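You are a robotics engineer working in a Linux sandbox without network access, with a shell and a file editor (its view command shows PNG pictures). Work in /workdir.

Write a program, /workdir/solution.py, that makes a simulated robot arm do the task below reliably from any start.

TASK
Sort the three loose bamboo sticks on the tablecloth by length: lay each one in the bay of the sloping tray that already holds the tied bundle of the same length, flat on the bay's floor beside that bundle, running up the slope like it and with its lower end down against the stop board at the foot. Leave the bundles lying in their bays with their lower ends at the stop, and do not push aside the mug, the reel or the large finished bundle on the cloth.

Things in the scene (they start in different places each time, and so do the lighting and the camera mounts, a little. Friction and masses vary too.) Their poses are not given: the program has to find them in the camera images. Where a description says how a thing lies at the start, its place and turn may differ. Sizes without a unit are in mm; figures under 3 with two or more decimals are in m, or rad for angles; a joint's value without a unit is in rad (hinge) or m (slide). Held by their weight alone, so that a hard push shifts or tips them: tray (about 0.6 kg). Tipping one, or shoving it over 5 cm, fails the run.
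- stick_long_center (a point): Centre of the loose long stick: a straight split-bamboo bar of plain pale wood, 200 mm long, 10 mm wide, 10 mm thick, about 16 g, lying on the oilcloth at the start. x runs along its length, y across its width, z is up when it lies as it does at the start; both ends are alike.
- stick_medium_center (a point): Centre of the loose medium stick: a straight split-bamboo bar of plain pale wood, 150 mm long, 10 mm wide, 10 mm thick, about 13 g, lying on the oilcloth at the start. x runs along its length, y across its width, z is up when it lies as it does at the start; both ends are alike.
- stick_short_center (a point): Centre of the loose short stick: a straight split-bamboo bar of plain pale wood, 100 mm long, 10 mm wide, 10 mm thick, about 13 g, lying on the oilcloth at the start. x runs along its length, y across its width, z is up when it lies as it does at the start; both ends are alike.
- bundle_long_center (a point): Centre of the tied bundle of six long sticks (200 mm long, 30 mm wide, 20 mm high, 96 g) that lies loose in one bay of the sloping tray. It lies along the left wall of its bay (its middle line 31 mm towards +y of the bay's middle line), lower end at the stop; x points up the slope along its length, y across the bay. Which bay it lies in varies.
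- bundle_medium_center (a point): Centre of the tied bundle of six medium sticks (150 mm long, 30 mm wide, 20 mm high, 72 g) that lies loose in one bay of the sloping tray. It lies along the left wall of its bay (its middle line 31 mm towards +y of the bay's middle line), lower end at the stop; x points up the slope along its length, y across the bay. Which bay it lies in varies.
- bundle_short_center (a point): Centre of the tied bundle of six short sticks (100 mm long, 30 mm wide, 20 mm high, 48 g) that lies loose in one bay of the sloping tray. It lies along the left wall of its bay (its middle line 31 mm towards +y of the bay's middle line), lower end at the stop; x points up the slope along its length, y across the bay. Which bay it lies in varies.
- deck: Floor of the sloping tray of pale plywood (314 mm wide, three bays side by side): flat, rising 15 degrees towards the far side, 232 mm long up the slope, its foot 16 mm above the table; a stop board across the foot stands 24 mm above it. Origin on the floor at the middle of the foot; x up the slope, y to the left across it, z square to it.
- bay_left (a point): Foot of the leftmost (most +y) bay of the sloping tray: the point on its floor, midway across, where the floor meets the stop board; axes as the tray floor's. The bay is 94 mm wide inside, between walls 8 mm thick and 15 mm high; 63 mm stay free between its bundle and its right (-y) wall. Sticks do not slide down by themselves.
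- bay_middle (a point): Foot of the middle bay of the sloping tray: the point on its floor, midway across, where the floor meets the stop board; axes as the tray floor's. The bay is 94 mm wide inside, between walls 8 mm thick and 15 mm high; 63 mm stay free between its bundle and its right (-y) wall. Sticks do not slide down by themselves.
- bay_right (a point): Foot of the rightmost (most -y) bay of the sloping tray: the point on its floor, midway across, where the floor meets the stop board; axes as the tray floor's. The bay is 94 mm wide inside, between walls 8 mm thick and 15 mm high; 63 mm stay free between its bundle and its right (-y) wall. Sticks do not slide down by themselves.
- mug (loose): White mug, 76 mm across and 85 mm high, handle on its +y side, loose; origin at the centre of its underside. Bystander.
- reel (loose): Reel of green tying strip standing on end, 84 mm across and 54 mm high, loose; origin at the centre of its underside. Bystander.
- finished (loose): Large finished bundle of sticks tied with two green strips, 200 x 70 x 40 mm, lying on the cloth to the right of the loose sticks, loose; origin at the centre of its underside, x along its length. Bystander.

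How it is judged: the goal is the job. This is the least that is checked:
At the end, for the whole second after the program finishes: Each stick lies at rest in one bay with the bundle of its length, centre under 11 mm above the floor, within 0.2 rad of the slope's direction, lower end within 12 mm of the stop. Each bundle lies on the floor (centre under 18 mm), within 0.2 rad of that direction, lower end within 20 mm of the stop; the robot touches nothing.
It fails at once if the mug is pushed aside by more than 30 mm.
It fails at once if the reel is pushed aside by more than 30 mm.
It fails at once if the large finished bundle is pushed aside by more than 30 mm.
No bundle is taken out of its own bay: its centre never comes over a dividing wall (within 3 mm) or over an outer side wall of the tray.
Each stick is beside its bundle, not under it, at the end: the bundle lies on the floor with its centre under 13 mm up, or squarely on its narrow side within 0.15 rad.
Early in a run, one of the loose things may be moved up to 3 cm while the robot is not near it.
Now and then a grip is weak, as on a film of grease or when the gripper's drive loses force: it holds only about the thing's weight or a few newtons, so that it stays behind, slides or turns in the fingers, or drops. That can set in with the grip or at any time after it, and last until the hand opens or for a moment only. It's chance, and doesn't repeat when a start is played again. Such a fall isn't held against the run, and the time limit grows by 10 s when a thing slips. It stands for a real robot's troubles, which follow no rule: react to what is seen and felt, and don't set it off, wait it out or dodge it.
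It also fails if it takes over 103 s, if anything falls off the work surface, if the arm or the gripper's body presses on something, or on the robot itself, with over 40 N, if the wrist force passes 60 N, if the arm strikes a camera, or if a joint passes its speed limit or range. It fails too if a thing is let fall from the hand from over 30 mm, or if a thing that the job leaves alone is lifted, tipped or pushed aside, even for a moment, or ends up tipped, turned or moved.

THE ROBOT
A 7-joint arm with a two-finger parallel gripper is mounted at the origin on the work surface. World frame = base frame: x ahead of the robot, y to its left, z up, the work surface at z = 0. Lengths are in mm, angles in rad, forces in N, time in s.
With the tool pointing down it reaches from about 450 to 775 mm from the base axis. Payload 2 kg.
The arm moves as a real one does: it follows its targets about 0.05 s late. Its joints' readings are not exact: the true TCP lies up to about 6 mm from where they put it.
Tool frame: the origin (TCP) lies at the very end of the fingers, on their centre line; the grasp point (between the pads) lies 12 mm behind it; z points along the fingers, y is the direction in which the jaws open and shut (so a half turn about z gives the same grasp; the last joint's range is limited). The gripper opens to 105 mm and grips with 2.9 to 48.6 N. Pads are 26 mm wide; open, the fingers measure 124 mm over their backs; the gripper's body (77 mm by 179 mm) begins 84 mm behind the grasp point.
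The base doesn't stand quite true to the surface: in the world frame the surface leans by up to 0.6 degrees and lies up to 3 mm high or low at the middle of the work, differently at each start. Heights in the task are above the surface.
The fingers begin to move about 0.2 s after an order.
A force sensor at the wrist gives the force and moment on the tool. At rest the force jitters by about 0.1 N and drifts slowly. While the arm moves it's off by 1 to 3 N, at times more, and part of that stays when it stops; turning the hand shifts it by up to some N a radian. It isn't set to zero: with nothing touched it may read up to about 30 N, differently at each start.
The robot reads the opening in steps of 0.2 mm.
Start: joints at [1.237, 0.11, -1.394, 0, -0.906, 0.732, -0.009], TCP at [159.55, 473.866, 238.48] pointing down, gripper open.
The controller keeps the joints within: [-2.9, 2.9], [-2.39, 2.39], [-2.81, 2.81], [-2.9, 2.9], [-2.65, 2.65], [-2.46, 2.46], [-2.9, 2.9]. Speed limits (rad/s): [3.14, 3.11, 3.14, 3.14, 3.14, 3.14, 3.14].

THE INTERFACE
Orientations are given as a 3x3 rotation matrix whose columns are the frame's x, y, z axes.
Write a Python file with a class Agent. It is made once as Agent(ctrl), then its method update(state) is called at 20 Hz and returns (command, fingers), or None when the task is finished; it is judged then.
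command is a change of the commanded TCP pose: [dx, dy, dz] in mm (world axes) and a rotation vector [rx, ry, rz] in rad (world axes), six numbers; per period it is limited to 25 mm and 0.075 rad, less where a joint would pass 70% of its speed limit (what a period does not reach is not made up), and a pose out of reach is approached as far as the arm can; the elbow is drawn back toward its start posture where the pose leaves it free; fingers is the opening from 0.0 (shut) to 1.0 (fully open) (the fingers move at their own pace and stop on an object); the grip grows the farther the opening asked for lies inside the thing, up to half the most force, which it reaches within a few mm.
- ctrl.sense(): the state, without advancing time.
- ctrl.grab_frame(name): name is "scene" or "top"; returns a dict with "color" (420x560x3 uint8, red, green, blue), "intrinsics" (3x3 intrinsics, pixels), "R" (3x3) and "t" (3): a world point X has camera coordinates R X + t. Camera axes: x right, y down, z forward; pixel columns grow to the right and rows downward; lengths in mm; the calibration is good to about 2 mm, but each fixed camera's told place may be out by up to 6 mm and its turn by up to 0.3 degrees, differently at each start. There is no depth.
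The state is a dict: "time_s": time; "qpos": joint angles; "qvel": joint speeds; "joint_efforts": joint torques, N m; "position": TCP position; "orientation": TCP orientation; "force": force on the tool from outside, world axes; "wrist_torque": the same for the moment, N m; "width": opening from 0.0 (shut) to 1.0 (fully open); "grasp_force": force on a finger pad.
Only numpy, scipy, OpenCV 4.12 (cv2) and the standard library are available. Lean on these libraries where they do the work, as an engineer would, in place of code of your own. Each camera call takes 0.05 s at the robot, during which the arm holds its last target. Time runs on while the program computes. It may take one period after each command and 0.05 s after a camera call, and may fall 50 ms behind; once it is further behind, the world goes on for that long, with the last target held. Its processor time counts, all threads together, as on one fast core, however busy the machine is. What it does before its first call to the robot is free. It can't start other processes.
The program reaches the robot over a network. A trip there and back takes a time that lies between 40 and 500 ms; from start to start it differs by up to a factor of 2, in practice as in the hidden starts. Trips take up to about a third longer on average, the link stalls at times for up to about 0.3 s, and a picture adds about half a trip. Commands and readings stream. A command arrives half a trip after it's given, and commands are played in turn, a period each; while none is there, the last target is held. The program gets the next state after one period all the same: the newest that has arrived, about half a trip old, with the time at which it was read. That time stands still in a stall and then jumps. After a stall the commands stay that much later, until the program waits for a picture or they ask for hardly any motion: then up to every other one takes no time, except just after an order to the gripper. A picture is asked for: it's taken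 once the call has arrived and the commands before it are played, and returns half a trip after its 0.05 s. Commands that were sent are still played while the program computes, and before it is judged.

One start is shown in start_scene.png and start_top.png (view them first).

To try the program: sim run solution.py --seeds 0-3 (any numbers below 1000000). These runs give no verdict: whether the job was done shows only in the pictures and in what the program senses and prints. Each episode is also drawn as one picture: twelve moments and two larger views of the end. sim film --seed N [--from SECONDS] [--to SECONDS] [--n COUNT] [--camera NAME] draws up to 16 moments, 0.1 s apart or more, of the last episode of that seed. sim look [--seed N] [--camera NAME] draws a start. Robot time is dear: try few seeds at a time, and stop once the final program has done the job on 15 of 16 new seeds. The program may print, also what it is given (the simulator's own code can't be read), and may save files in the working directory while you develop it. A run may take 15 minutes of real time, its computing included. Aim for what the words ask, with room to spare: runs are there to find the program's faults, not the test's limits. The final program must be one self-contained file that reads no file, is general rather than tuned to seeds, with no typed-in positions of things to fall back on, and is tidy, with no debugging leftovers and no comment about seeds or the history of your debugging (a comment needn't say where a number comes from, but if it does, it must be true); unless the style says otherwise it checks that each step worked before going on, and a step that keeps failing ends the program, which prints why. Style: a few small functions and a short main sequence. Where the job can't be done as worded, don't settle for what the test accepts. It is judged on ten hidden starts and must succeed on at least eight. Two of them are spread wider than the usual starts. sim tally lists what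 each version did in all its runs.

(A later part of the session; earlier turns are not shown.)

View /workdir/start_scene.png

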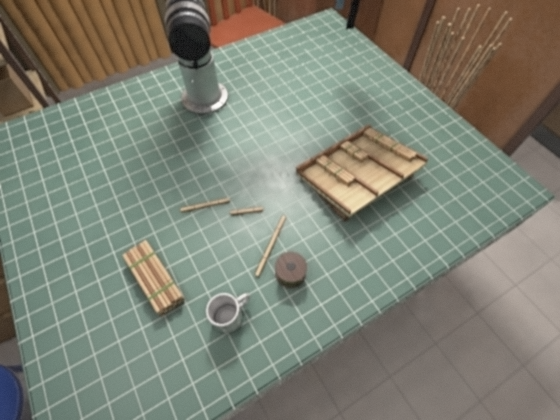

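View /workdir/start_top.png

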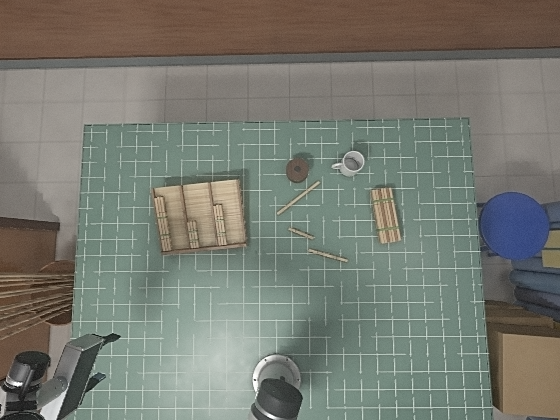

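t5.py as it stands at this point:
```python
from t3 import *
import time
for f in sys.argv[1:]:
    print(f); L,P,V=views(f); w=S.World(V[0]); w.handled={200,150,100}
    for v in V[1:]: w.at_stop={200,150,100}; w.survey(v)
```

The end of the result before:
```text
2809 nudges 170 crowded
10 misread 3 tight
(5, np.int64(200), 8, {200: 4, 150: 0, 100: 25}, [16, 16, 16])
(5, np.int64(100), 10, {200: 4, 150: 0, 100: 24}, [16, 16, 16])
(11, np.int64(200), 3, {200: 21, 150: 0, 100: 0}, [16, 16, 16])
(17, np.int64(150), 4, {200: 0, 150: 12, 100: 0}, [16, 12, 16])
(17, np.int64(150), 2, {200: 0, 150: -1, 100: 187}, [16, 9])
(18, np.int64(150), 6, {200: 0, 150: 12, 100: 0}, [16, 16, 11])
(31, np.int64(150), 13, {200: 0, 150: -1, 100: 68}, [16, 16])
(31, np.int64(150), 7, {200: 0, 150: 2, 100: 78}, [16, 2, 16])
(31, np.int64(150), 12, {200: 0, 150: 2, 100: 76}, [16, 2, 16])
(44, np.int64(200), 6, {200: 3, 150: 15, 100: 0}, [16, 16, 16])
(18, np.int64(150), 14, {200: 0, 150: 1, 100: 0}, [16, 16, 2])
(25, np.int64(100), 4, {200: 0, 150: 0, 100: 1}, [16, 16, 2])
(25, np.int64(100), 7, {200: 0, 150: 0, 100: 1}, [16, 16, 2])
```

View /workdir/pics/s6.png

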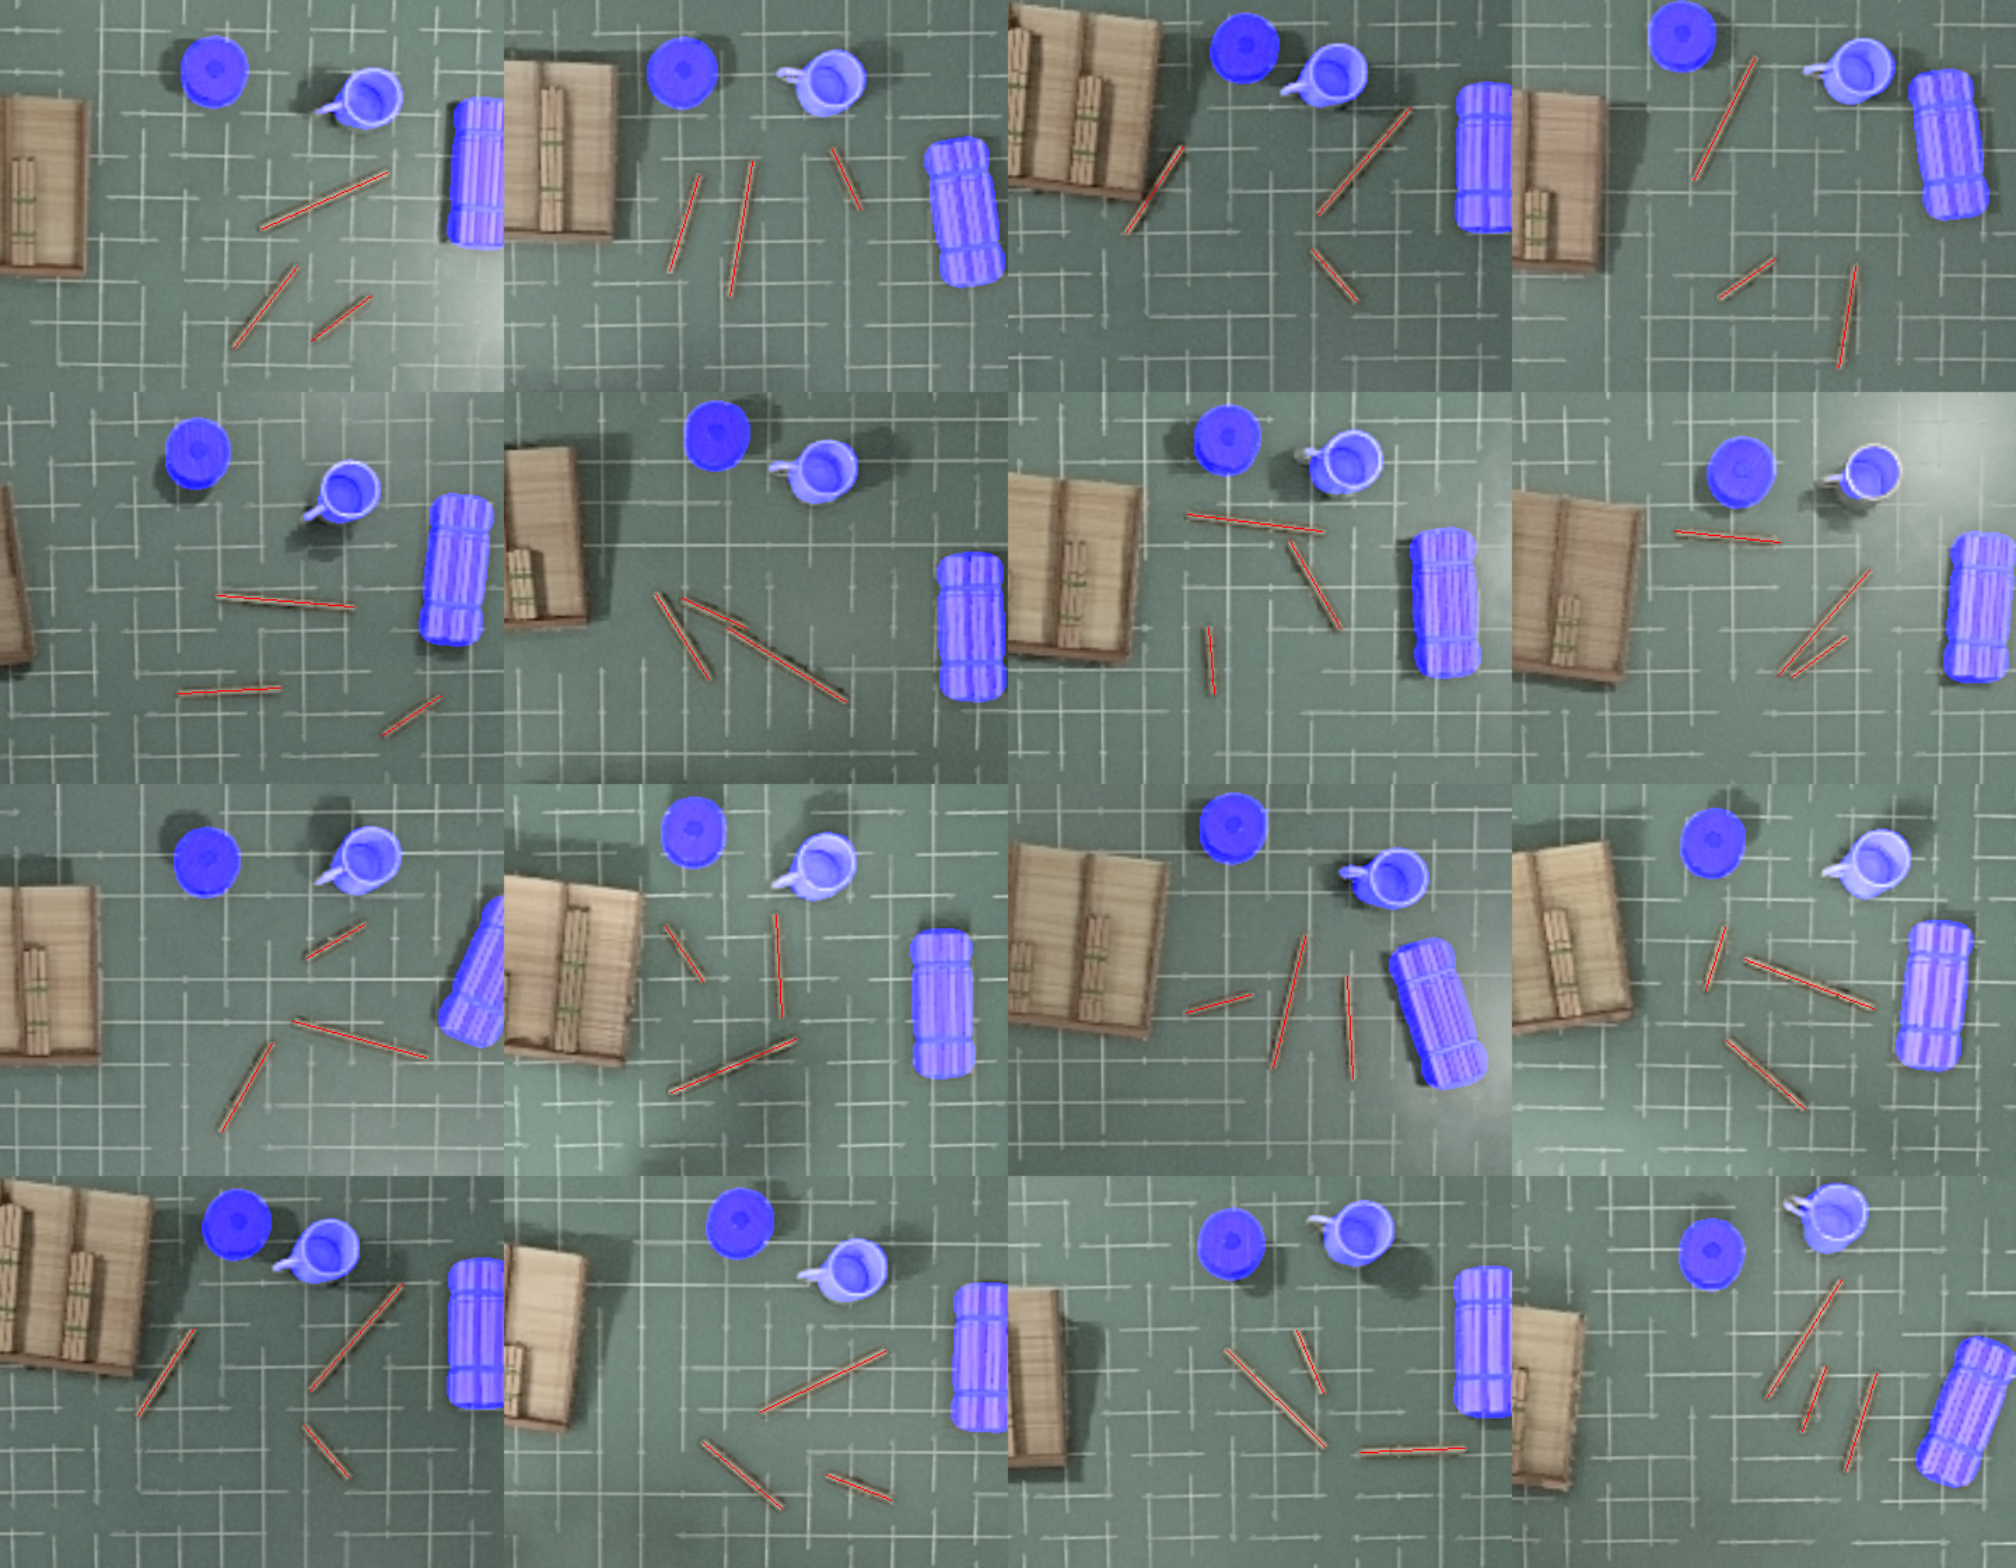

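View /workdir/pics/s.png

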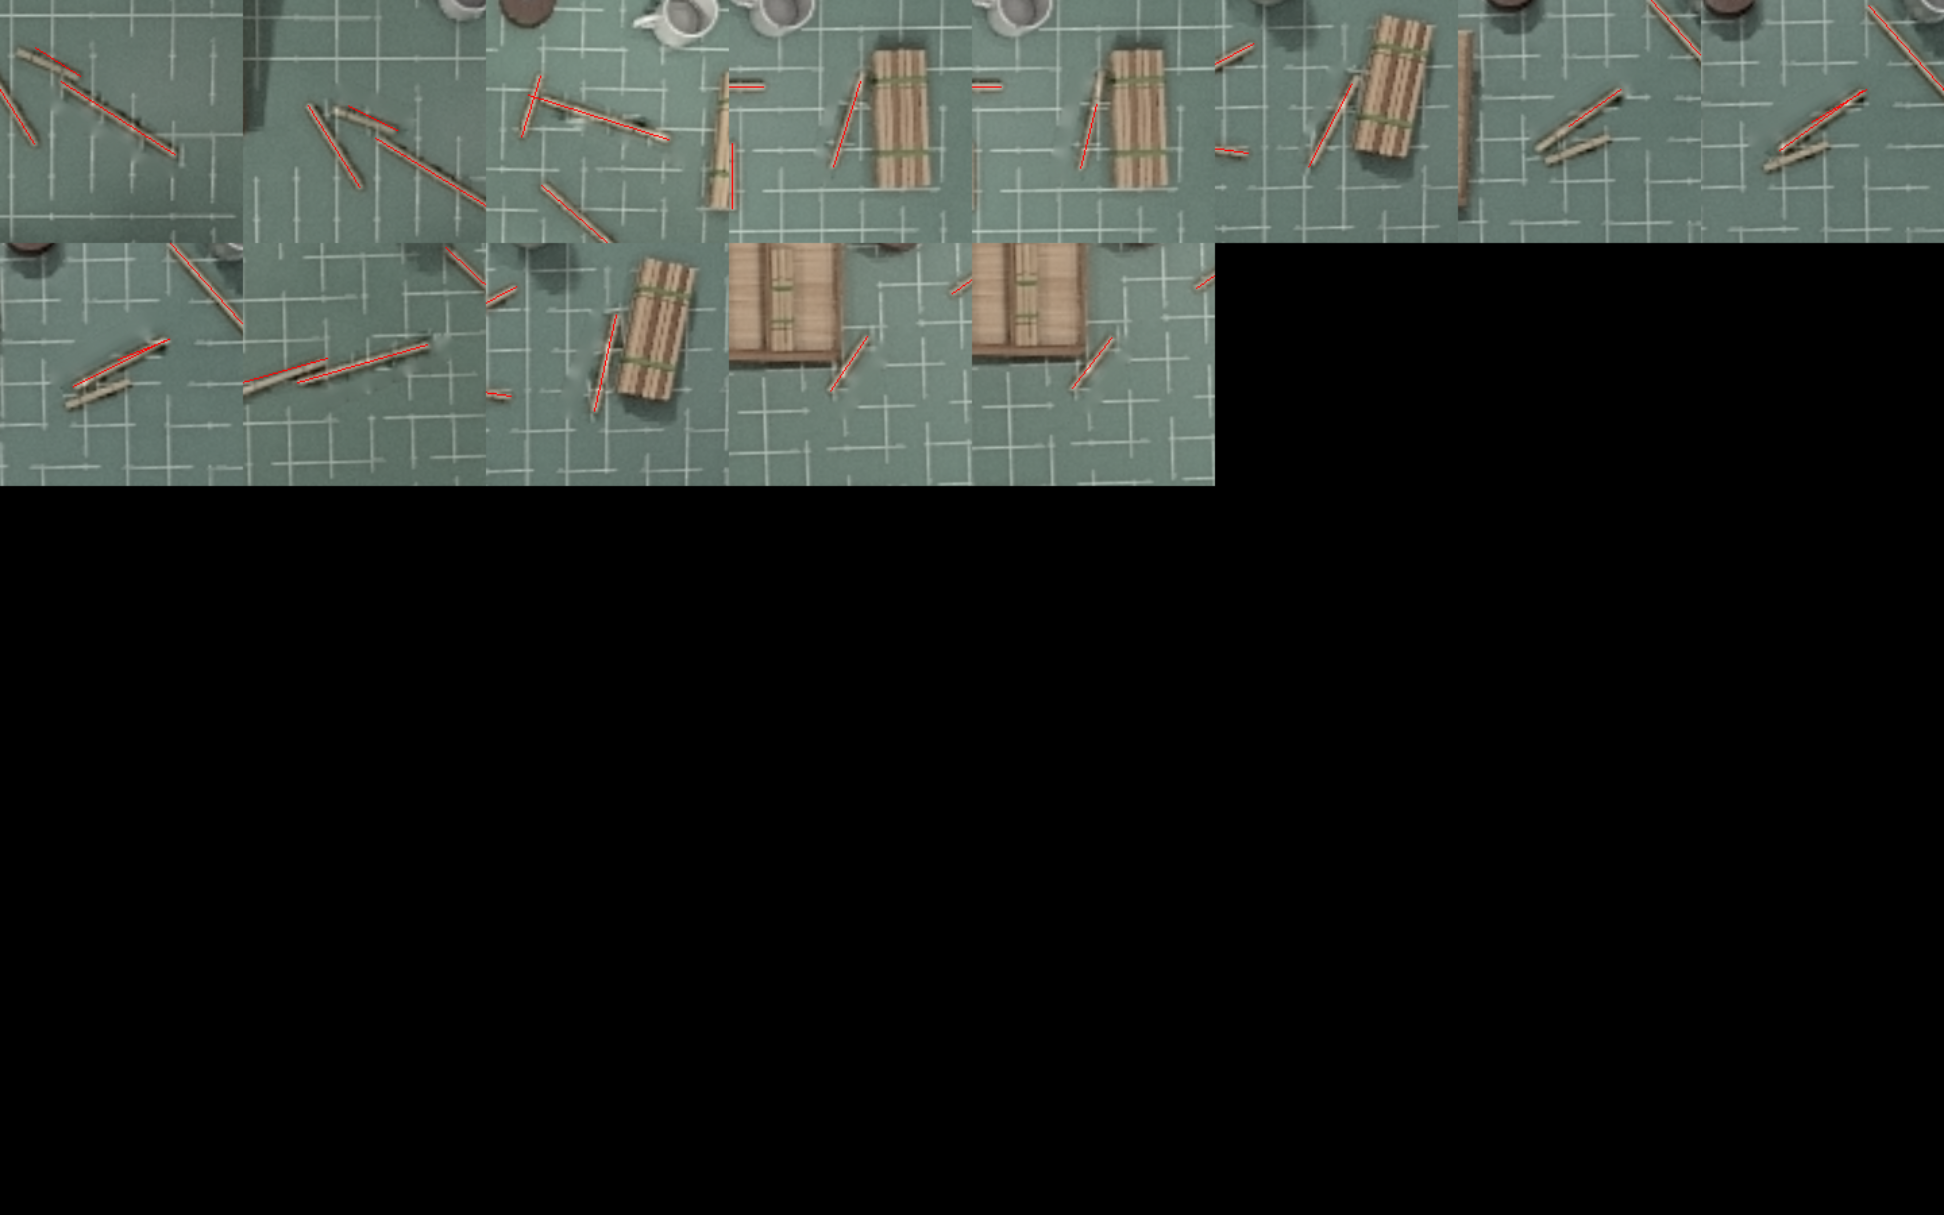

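```bash
cd /workdir && python3 t5.py runs/r_2* 2>&1 | tail -8; md5sum solution.py; sim run solution.py --seeds 202
```

```text
runs/r_217364632.pkl
runs/r_217382644.pkl
runs/r_217716843.pkl
runs/r_217720297.pkl
runs/r_217775092.pkl
runs/r_27db4f.pkl
cb0813af3e40d13b8ace559078533e3c  solution.py
seed 202: ran (75.4 s, 1.15 s of it while the program computed)
  peaks (forces smoothed over 0.04 s; joint_speed as a share of its limit): {'wrist_N': 19.18, 'joint_speed': 0.71}
  printed:
    The 200 mm stick: something has moved beside the hand
    The 200 mm stick met the stop after 13 mm
    The 150 mm stick met the stop after 13 mm
    The 100 mm stick met the stop after 13 mm
    All three sticks lie beside their bundles.
seed 202 drawn, picture: /workdir/pics/film_54_202.png
1 run
```

View /workdir/pics/film_54_202.png

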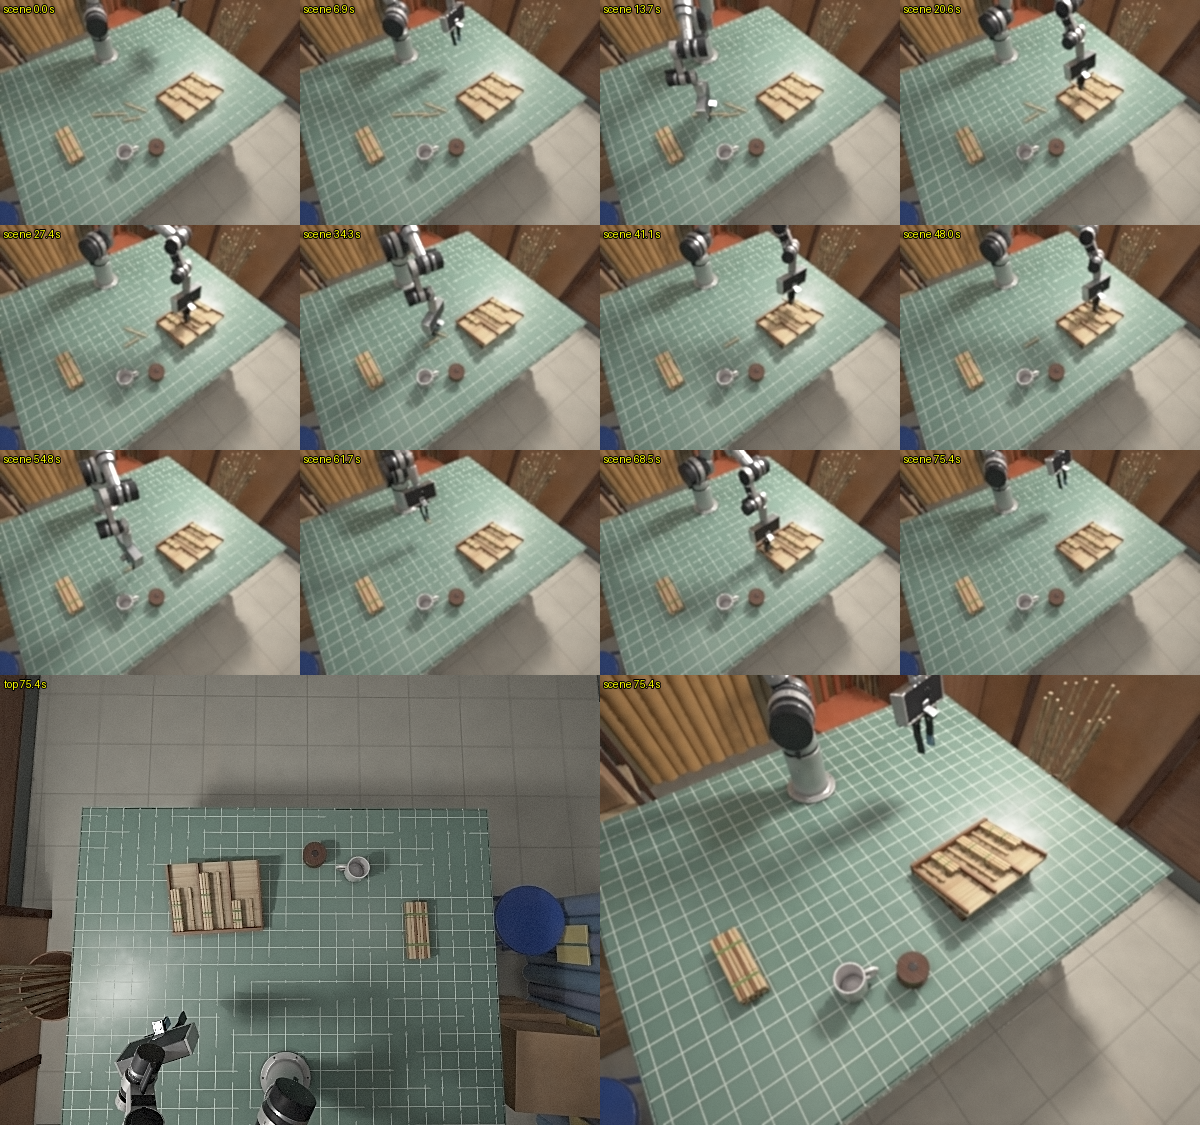

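```bash
cd /workdir && sim run solution.py --seeds 300-307
```

```text
seed 300: ran (76.27 s, 1.18 s of it while the program computed)
  peaks (forces smoothed over 0.04 s; joint_speed as a share of its limit): {'wrist_N': 23.08, 'joint_speed': 0.7}
  printed:
    The 200 mm stick: something has moved beside the hand
    The 200 mm stick met the stop after 13 mm
    The 150 mm stick met the stop after 14 mm
    The 100 mm stick met the stop after 15 mm
    All three sticks lie beside their bundles.
seed 301: ran (81.03 s, 1.45 s of it while the program computed)
  peaks (forces smoothed over 0.04 s; joint_speed as a share of its limit): {'wrist_N': 14.1, 'joint_speed': 0.71}
  printed:
    The 200 mm stick: something has moved beside the hand
    The 200 mm stick: something has moved beside the hand
    The 150 mm stick met the stop after 8 mm
    The 100 mm stick met the stop after 8 mm
    All three sticks lie beside their bundles.
seed 302: ran (72.4 s, 1.19 s of it while the program computed)
  peaks (forces smoothed over 0.04 s; joint_speed as a share of its limit): {'wrist_N': 15.74, 'joint_speed': 0.65}
  printed:
    The 200 mm stick met the stop after 11 mm
    The 150 mm stick met the stop after 10 mm
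    The 100 mm stick met the stop after 14 mm
    All three sticks lie beside their bundles.
seed 303: ran (68.61 s, 1.96 s of it while the program computed)
  peaks (forces smoothed over 0.04 s; joint_speed as a share of its limit): {'wrist_N': 16.59, 'joint_speed': 0.71}
  printed:
    The 200 mm stick met the stop after 9 mm
    The 150 mm stick met the stop after 9 mm
    The 100 mm stick met the stop after 12 mm
    All three sticks lie beside their bundles.
seed 304: ran (66.78 s, 1.03 s of it while the program computed)
  peaks (forces smoothed over 0.04 s; joint_speed as a share of its limit): {'wrist_N': 21.55, 'joint_speed': 0.71}
  printed:
    The 200 mm stick met the stop after 9 mm
    The 150 mm stick met the stop after 9 mm
    The 100 mm stick met the stop after 8 mm
    All three sticks lie beside their bundles.
seed 305: ran (68.89 s, 0.95 s of it while the program computed)
  peaks (forces smoothed over 0.04 s; joint_speed as a share of its limit): {'wrist_N': 14.41, 'joint_speed': 0.53}
  printed:
    The 200 mm stick met the stop after 11 mm
    The 150 mm stick met the stop after 9 mm
    The 100 mm stick met the stop after 10 mm
    All three sticks lie beside their bundles.
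seed 306: ran (62.51 s, 0.78 s of it while the program computed)
  peaks (forces smoothed over 0.04 s; joint_speed as a share of its limit): {'wrist_N': 13.79, 'joint_speed': 0.49}
  printed:
    The 200 mm stick met the stop after 9 mm
    The 150 mm stick met the stop after 12 mm
    The 100 mm stick met the stop after 11 mm
    All three sticks lie beside their bundles.
seed 307: ran (75.48 s, 0.9 s of it while the program computed)
  peaks (forces smoothed over 0.04 s; joint_speed as a share of its limit): {'wrist_N': 22.95, 'joint_speed': 0.71}
  printed:
    The 200 mm stick: something has moved beside the hand
    The 200 mm stick met the stop after 12 mm
    The 150 mm stick met the stop after 12 mm
    The 100 mm stick met the stop after 13 mm
    All three sticks lie beside their bundles.
seed 300 drawn, picture: /workdir/pics/film_62_300.png
seed 301 drawn, picture: /workdir/pics/film_62_301.png
seed 302 drawn, picture: /workdir/pics/film_62_302.png
seed 303 drawn, picture: /workdir/pics/film_62_303.png
seed 304 drawn, picture: /workdir/pics/film_62_304.png
seed 305 drawn, picture: /workdir/pics/film_62_305.png
seed 306 drawn, picture: /workdir/pics/film_62_306.png
seed 307 drawn, picture: /workdir/pics/film_62_307.png
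8 run
```

```bash
cd /workdir && cat > ends.py <<'E'
import cv2,glob,sys,numpy as np
ims=[]
for s in sys.argv[1:]:
    f=sorted(glob.glob(f'pics/film_*_{s}.png'),key=lambda n:int(n.split('_')[1]))[-1]
    im=cv2.imread(f)[675:,:600].astype('f4'); w=cv2.blur(((im[...,2]-im[...,1])>12).astype('f4'),(71,61)); w[:,:90]=0; w[:,330:]=0; w[:130]=0;w[330:]=0
    y,x=np.unravel_index(w.argmax(),w.shape)
    c=cv2.resize(im[y-60:y+60,x-70:x+70],None,fx=3.5,fy=3.5,interpolation=cv2.INTER_CUBIC); c=np.clip(c*1.25,0,255).astype('u1')
    cv2.putText(c,s,(5,22),0,.8,(0,255,255),2); ims.append(c)
while len(ims)%4: ims.append(ims[0]*0)
cv2.imwrite('pics/s.png',np.vstack([np.hstack(ims[i:i+4]) for i in range(0,len(ims),4)]))
E
python3 ends.py 300 301 302 303 304 305 306 307
```

View /workdir/pics/s.png

View /workdir/pics/film_62_301.png

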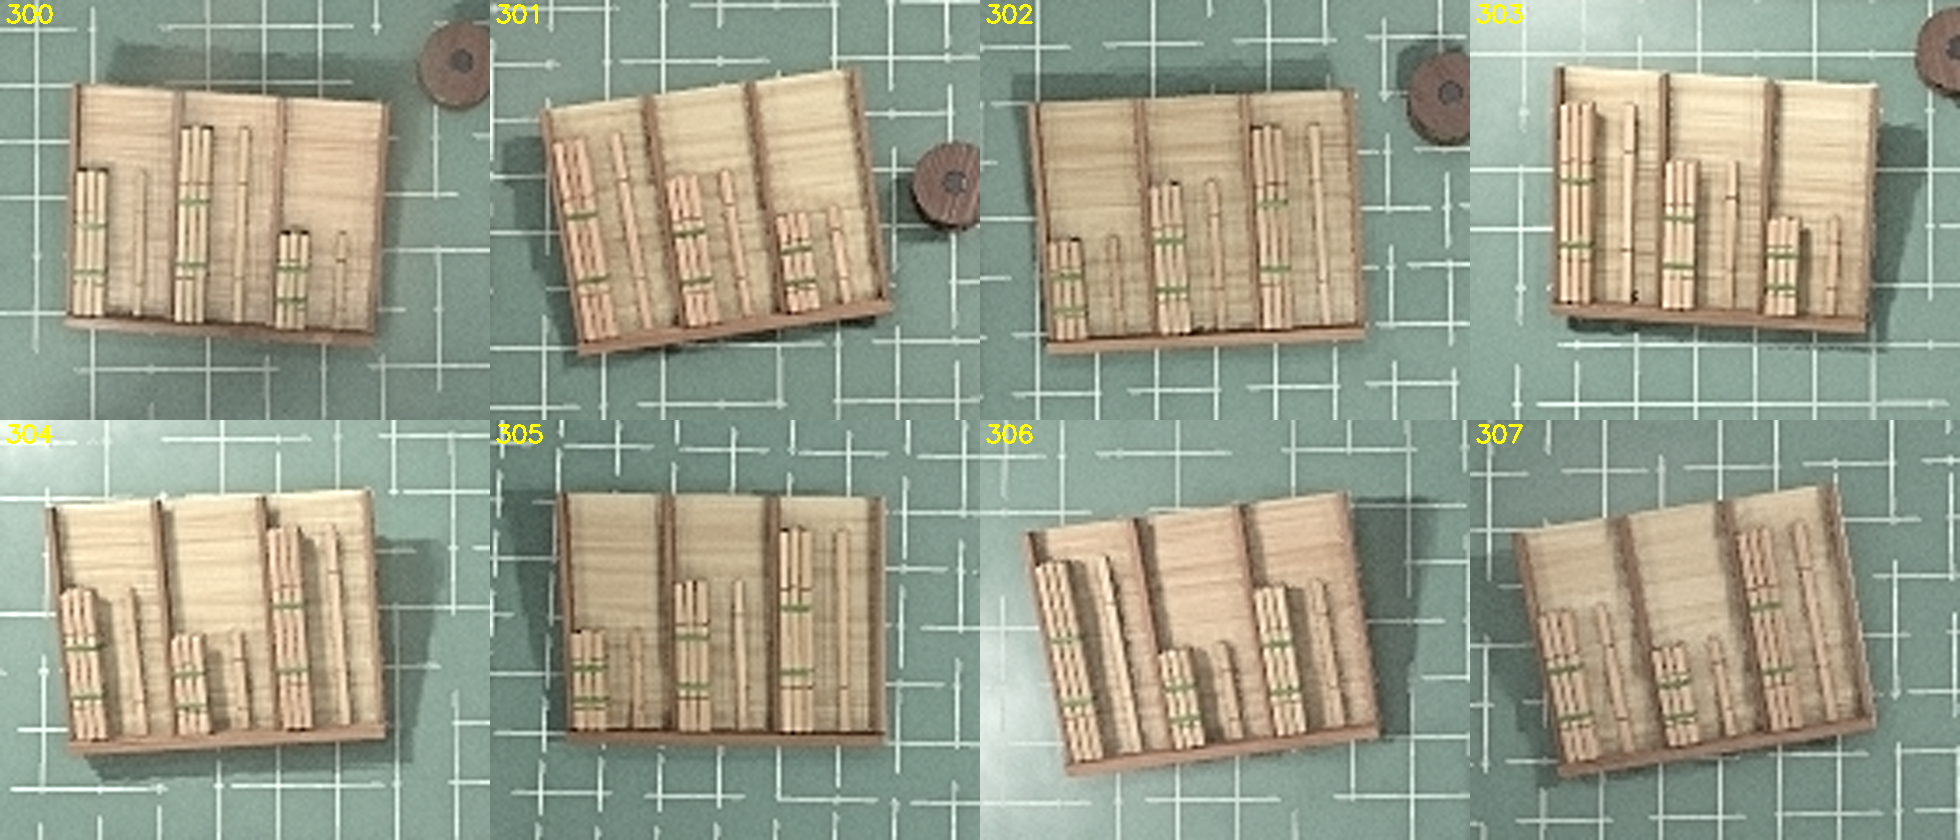

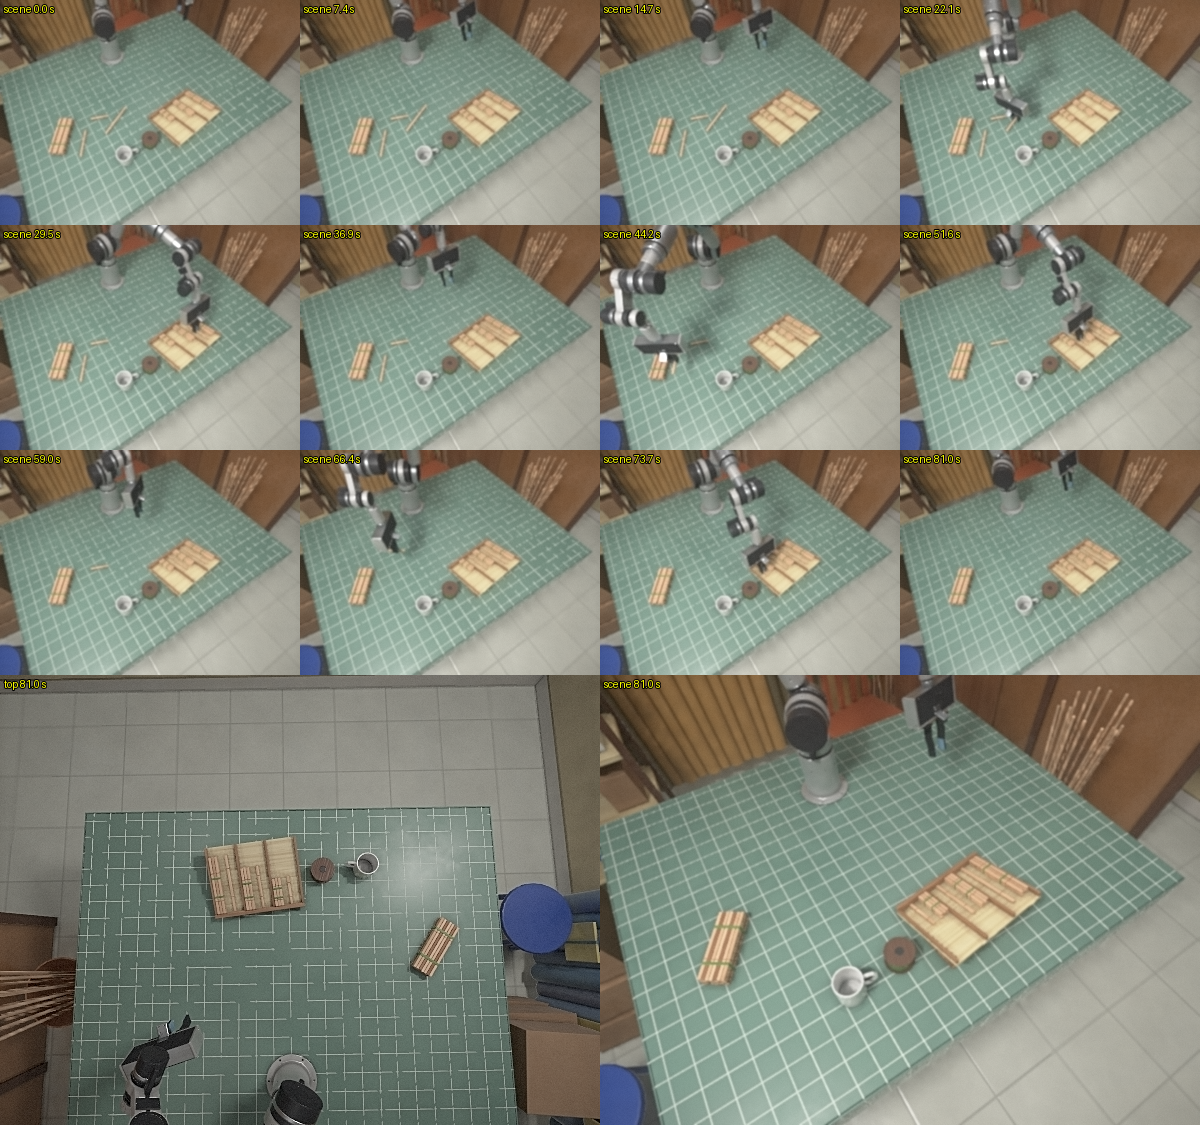

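```bash
cd /workdir && sim film --seed 301 --from 1 --to 19 --n 16 --camera scene; sim run solution.py --seeds 308-315; python3 ends.py 308 309 310 311 312 313 314 315
```

```text
picture: /workdir/pics/part_3_301.png
seed 308: ran (87.34 s, 1.66 s of it while the program computed)
  peaks (forces smoothed over 0.04 s; joint_speed as a share of its limit): {'wrist_N': 15.45, 'joint_speed': 0.71}
  printed:
    The 200 mm stick: something has moved beside the hand
    The 200 mm stick met the stop after 11 mm
    The 150 mm stick met the stop after 12 mm
    The 100 mm stick met the stop after 11 mm
    All three sticks lie beside their bundles.
seed 309: ran (68.78 s, 1.33 s of it while the program computed)
  peaks (forces smoothed over 0.04 s; joint_speed as a share of its limit): {'wrist_N': 21.57, 'joint_speed': 0.58}
  printed:
    The 200 mm stick met the stop after 14 mm
    The 150 mm stick met the stop after 15 mm
    The 100 mm stick met the stop after 12 mm
    All three sticks lie beside their bundles.
seed 310: ran (78.55 s, 1.79 s of it while the program computed)
  peaks (forces smoothed over 0.04 s; joint_speed as a share of its limit): {'wrist_N': 16.66, 'joint_speed': 0.54}
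  printed:
    The 200 mm stick: something has moved beside the hand
    The 200 mm stick met the stop after 17 mm
    The 150 mm stick met the stop after 18 mm
    The 100 mm stick met the stop after 19 mm
    All three sticks lie beside their bundles.
seed 311: ran (66.1 s, 1.5 s of it while the program computed)
  peaks (forces smoothed over 0.04 s; joint_speed as a share of its limit): {'wrist_N': 18.86, 'joint_speed': 0.66}
  printed:
    The 200 mm stick met the stop after 11 mm
    The 150 mm stick met the stop after 10 mm
    The 100 mm stick met the stop after 11 mm
    All three sticks lie beside their bundles.
seed 312: ran (94.67 s, 1.26 s of it while the program computed)
  peaks (forces smoothed over 0.04 s; joint_speed as a share of its limit): {'wrist_N': 21.1, 'joint_speed': 0.61}
  printed:
    The 200 mm stick: something has moved beside the hand
    The 200 mm stick met the stop after 14 mm
    The 150 mm stick: no stick in the hand after lifting
    The 150 mm stick met the stop after 15 mm
    The 100 mm stick met the stop after 15 mm
    All three sticks lie beside their bundles.
seed 313: ran (70.01 s, 1.28 s of it while the program computed)
  peaks (forces smoothed over 0.04 s; joint_speed as a share of its limit): {'wrist_N': 17.04, 'joint_speed': 0.49}
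  printed:
    The 200 mm stick met the stop after 14 mm
    The 150 mm stick met the stop after 14 mm
    The 100 mm stick met the stop after 16 mm
    All three sticks lie beside their bundles.
seed 314: ran (68.51 s, 0.76 s of it while the program computed)
  peaks (forces smoothed over 0.04 s; joint_speed as a share of its limit): {'wrist_N': 23.47, 'joint_speed': 0.71}
  printed:
    The 200 mm stick met the stop after 11 mm
    The 150 mm stick met the stop after 8 mm
    The 100 mm stick met the stop after 9 mm
    All three sticks lie beside their bundles.
seed 315: ran (75.84 s, 0.99 s of it while the program computed)
  peaks (forces smoothed over 0.04 s; joint_speed as a share of its limit): {'wrist_N': 18.29, 'joint_speed': 0.6}
  printed:
    The 200 mm stick: something has moved beside the hand
    The 200 mm stick met the stop after 10 mm
    The 150 mm stick met the stop after 12 mm
    The 100 mm stick met the stop after 12 mm
    All three sticks lie beside their bundles.
seed 308 drawn, picture: /workdir/pics/film_70_308.png
seed 309 drawn, picture: /workdir/pics/film_70_309.png
seed 310 drawn, picture: /workdir/pics/film_70_310.png
seed 311 drawn, picture: /workdir/pics/film_70_311.png
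seed 312 drawn, picture: /workdir/pics/film_70_312.png
seed 313 drawn, picture: /workdir/pics/film_70_313.png
seed 314 drawn, picture: /workdir/pics/film_70_314.png
seed 315 drawn, picture: /workdir/pics/film_70_315.png
8 run
```

View /workdir/pics/s.png

View /workdir/pics/part_3_301.png

```bash
cd /workdir && sim tally; md5sum solution.py; python3 - <<'E'
import cv2,glob,numpy as np
# first against last scene thumbnail: anything but the sticks and the arm that moved would show in colour
ims=[]
for s in range(300,316):
    im=cv2.imread(glob.glob(f'pics/film_*_{s}.png')[0]); a=cv2.cvtColor(im[:225,:300],6); b=cv2.cvtColor(im[450:675,900:1200],6)
    c=cv2.resize(np.dstack([b,b,a])[55:205,20:280],None,fx=1.9,fy=1.9,interpolation=cv2.INTER_CUBIC); cv2.putText(c,str(s),(5,22),0,.8,(0,255,255),2); ims.append(c)
cv2.imwrite('pics/d.png',np.vstack([np.hstack(ims[i:i+4]) for i in range(0,16,4)]))
E
```

View /workdir/pics/d.png

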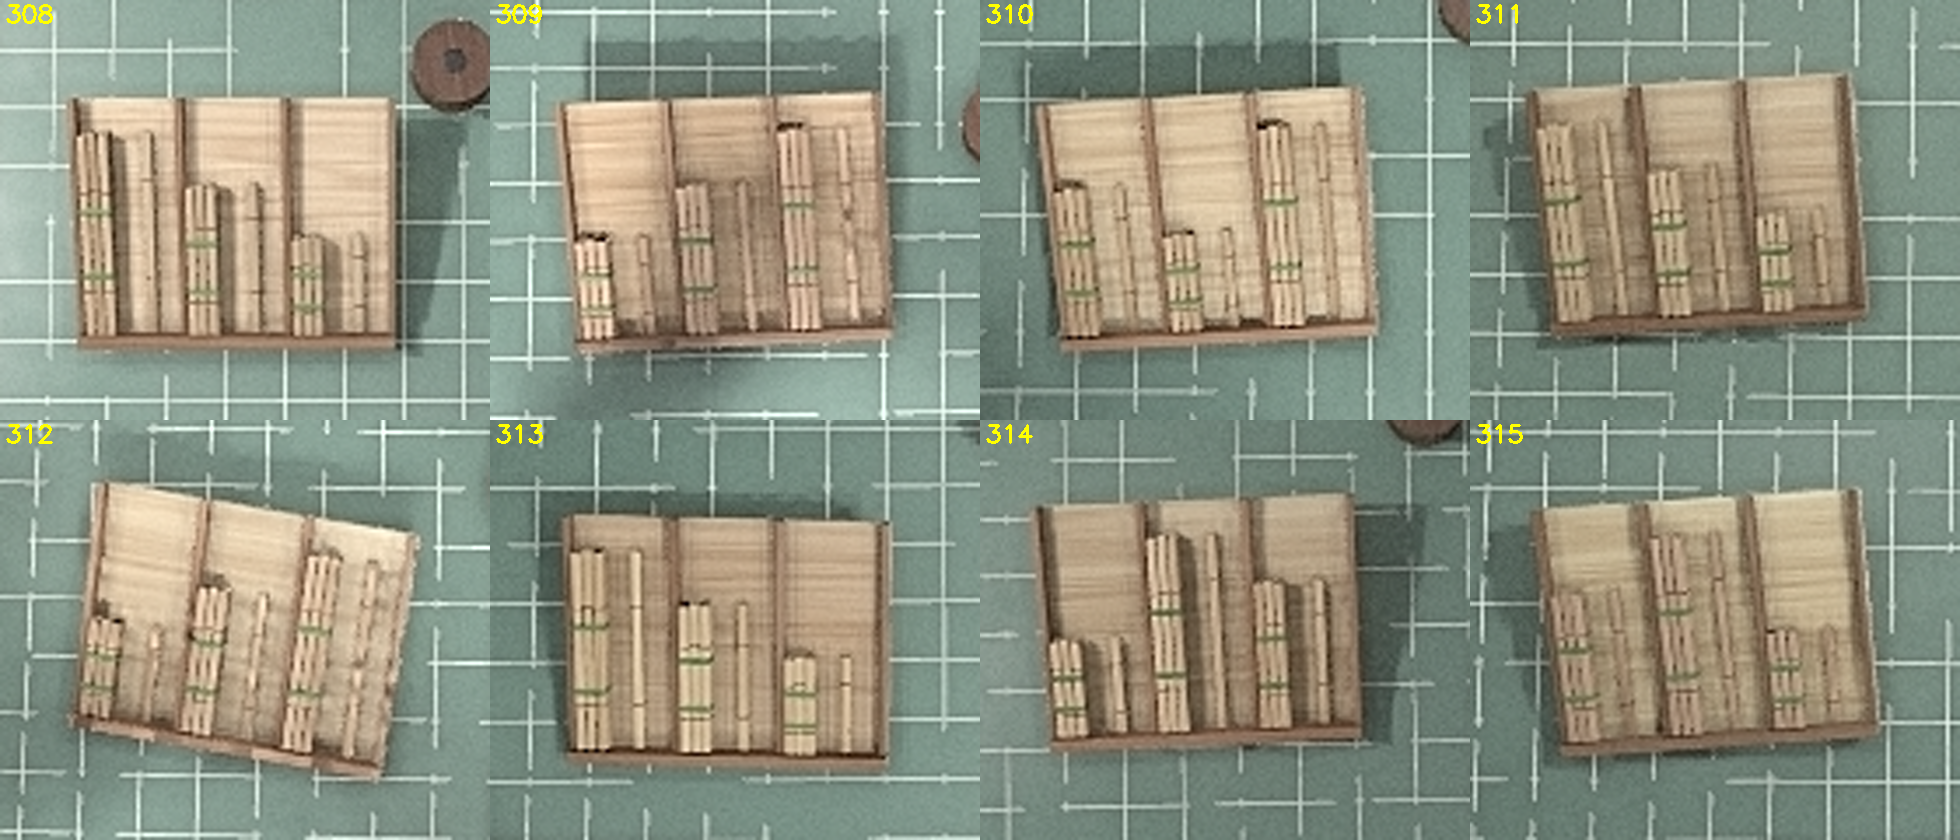

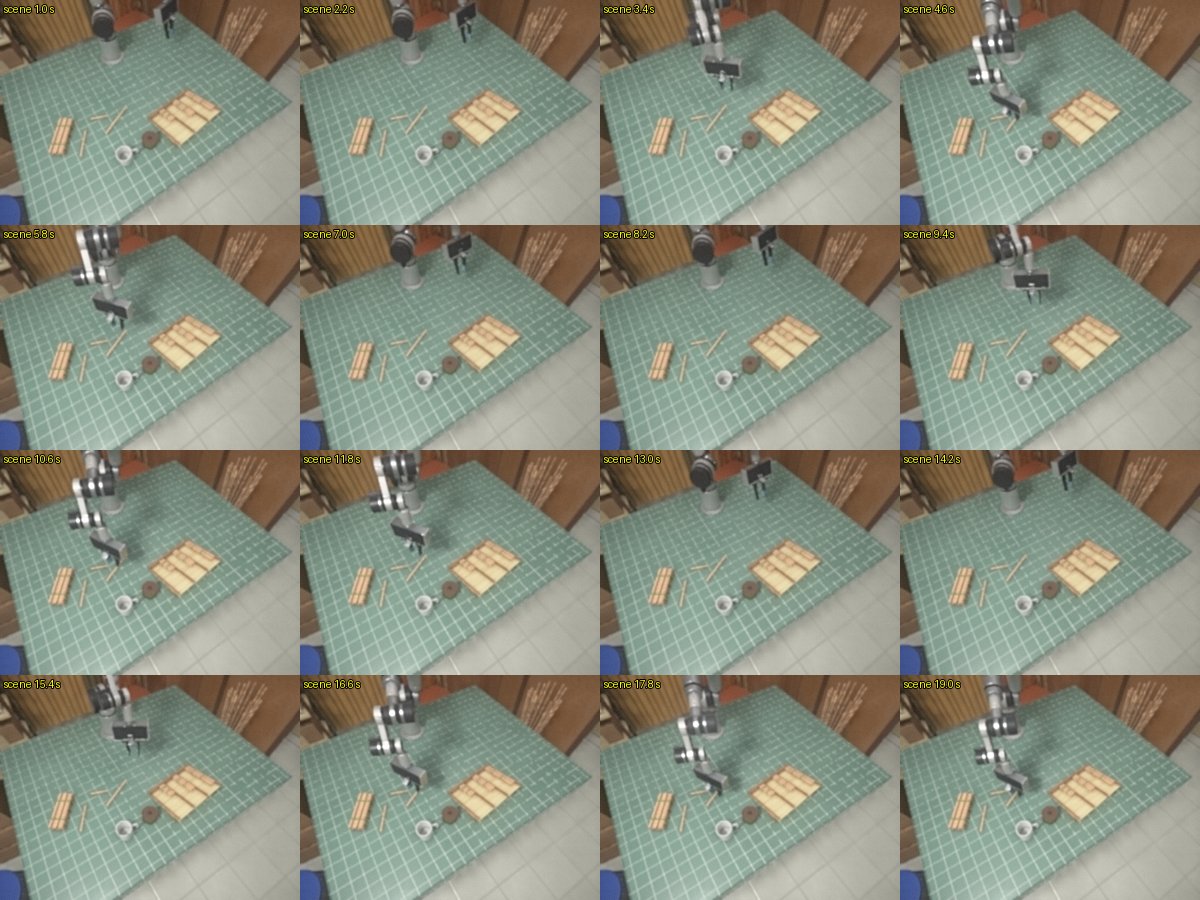

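```text
versions 1-5: 23 runs
version 6, devrun.py: 10 runs, on seeds 2,12-20; peak wrist force 2 N, highest fall 0 mm, largest shift of a thing to be left alone 0 mm
version 7, devrun.py: 2 runs, on seeds 2,15; peak wrist force 17 N, highest fall 1 mm, largest shift of a thing to be left alone 0 mm
version 8, devrun.py: 1 runs, on seeds 21; peak wrist force 14 N, highest fall 80 mm, largest shift of a thing to be left alone 0 mm
version 9, devrun.py: 2 runs, on seeds 22-23; peak wrist force 59 N, highest fall 46 mm, largest shift of a thing to be left alone 0 mm
version 10, devrun.py: 1 runs, on seeds 24; peak wrist force 14 N, highest fall 4 mm, largest shift of a thing to be left alone 0 mm
version 11, devrun.py: 1 runs, on seeds 25; peak wrist force 25 N, highest fall 0 mm, largest shift of a thing to be left alone 0 mm
version 12, devrun.py: 2 runs, on seeds 2,15; peak wrist force 17 N, highest fall 0 mm, largest shift of a thing to be left alone 0 mm
version 13, devrun.py: 1 runs, on seeds 21; peak wrist force 29 N, highest fall 80 mm, largest shift of a thing to be left alone 0 mm
version 14, devrun.py: 1 runs, on seeds 23; peak wrist force 20 N, highest fall 22 mm, largest shift of a thing to be left alone 0 mm
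version 15, solution.py: 8 runs, on seeds 200-207; peak wrist force 24 N, highest fall 0 mm, largest shift of a thing to be left alone 0 mm
version 16, devrun.py: 1 runs, on seeds 202; peak wrist force 2 N, highest fall 0 mm, largest shift of a thing to be left alone 0 mm
version 17, solution.py as it stands: 17 runs, on seeds 202,300-315; peak wrist force 24 N, highest fall 0 mm, largest shift of a thing to be left alone 0 mm
cb0813af3e40d13b8ace559078533e3c  solution.py
```

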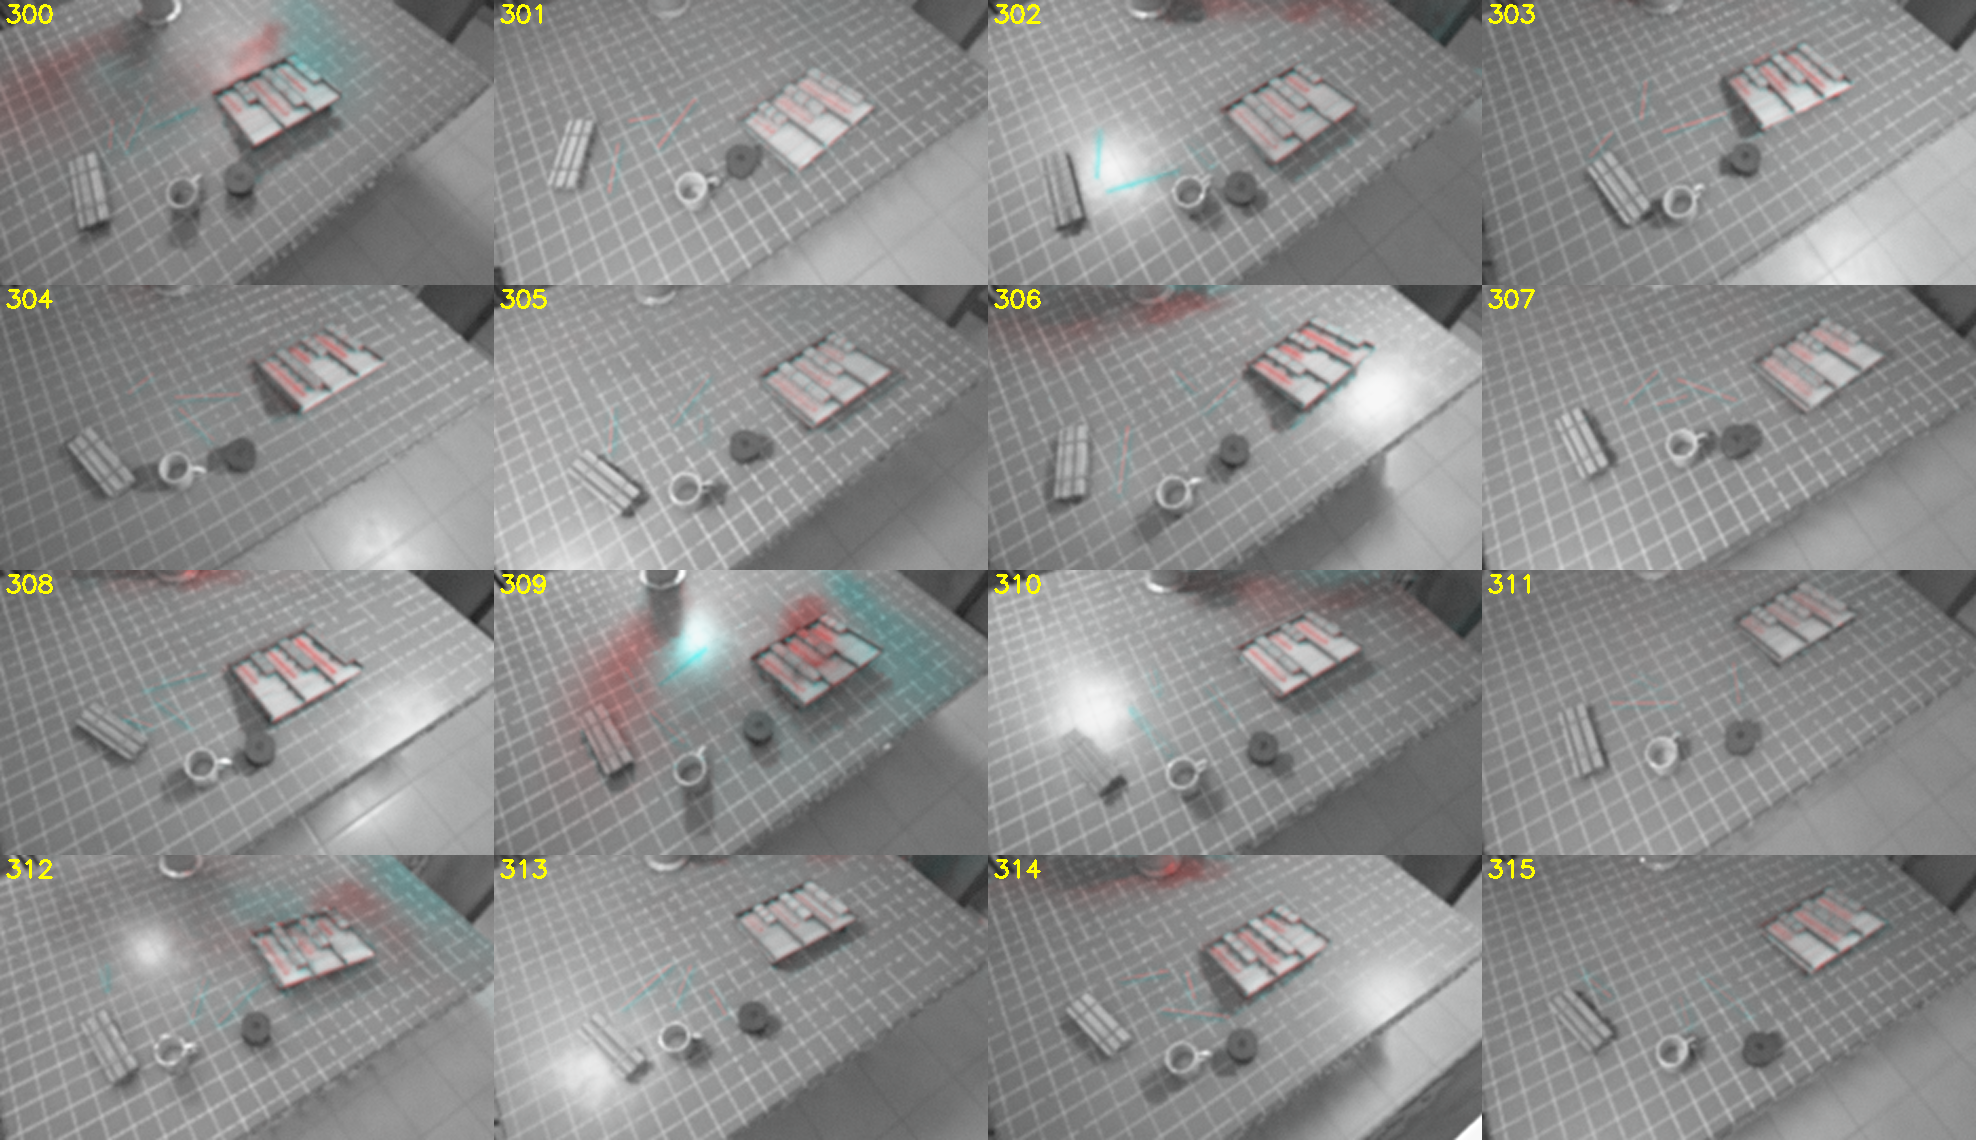

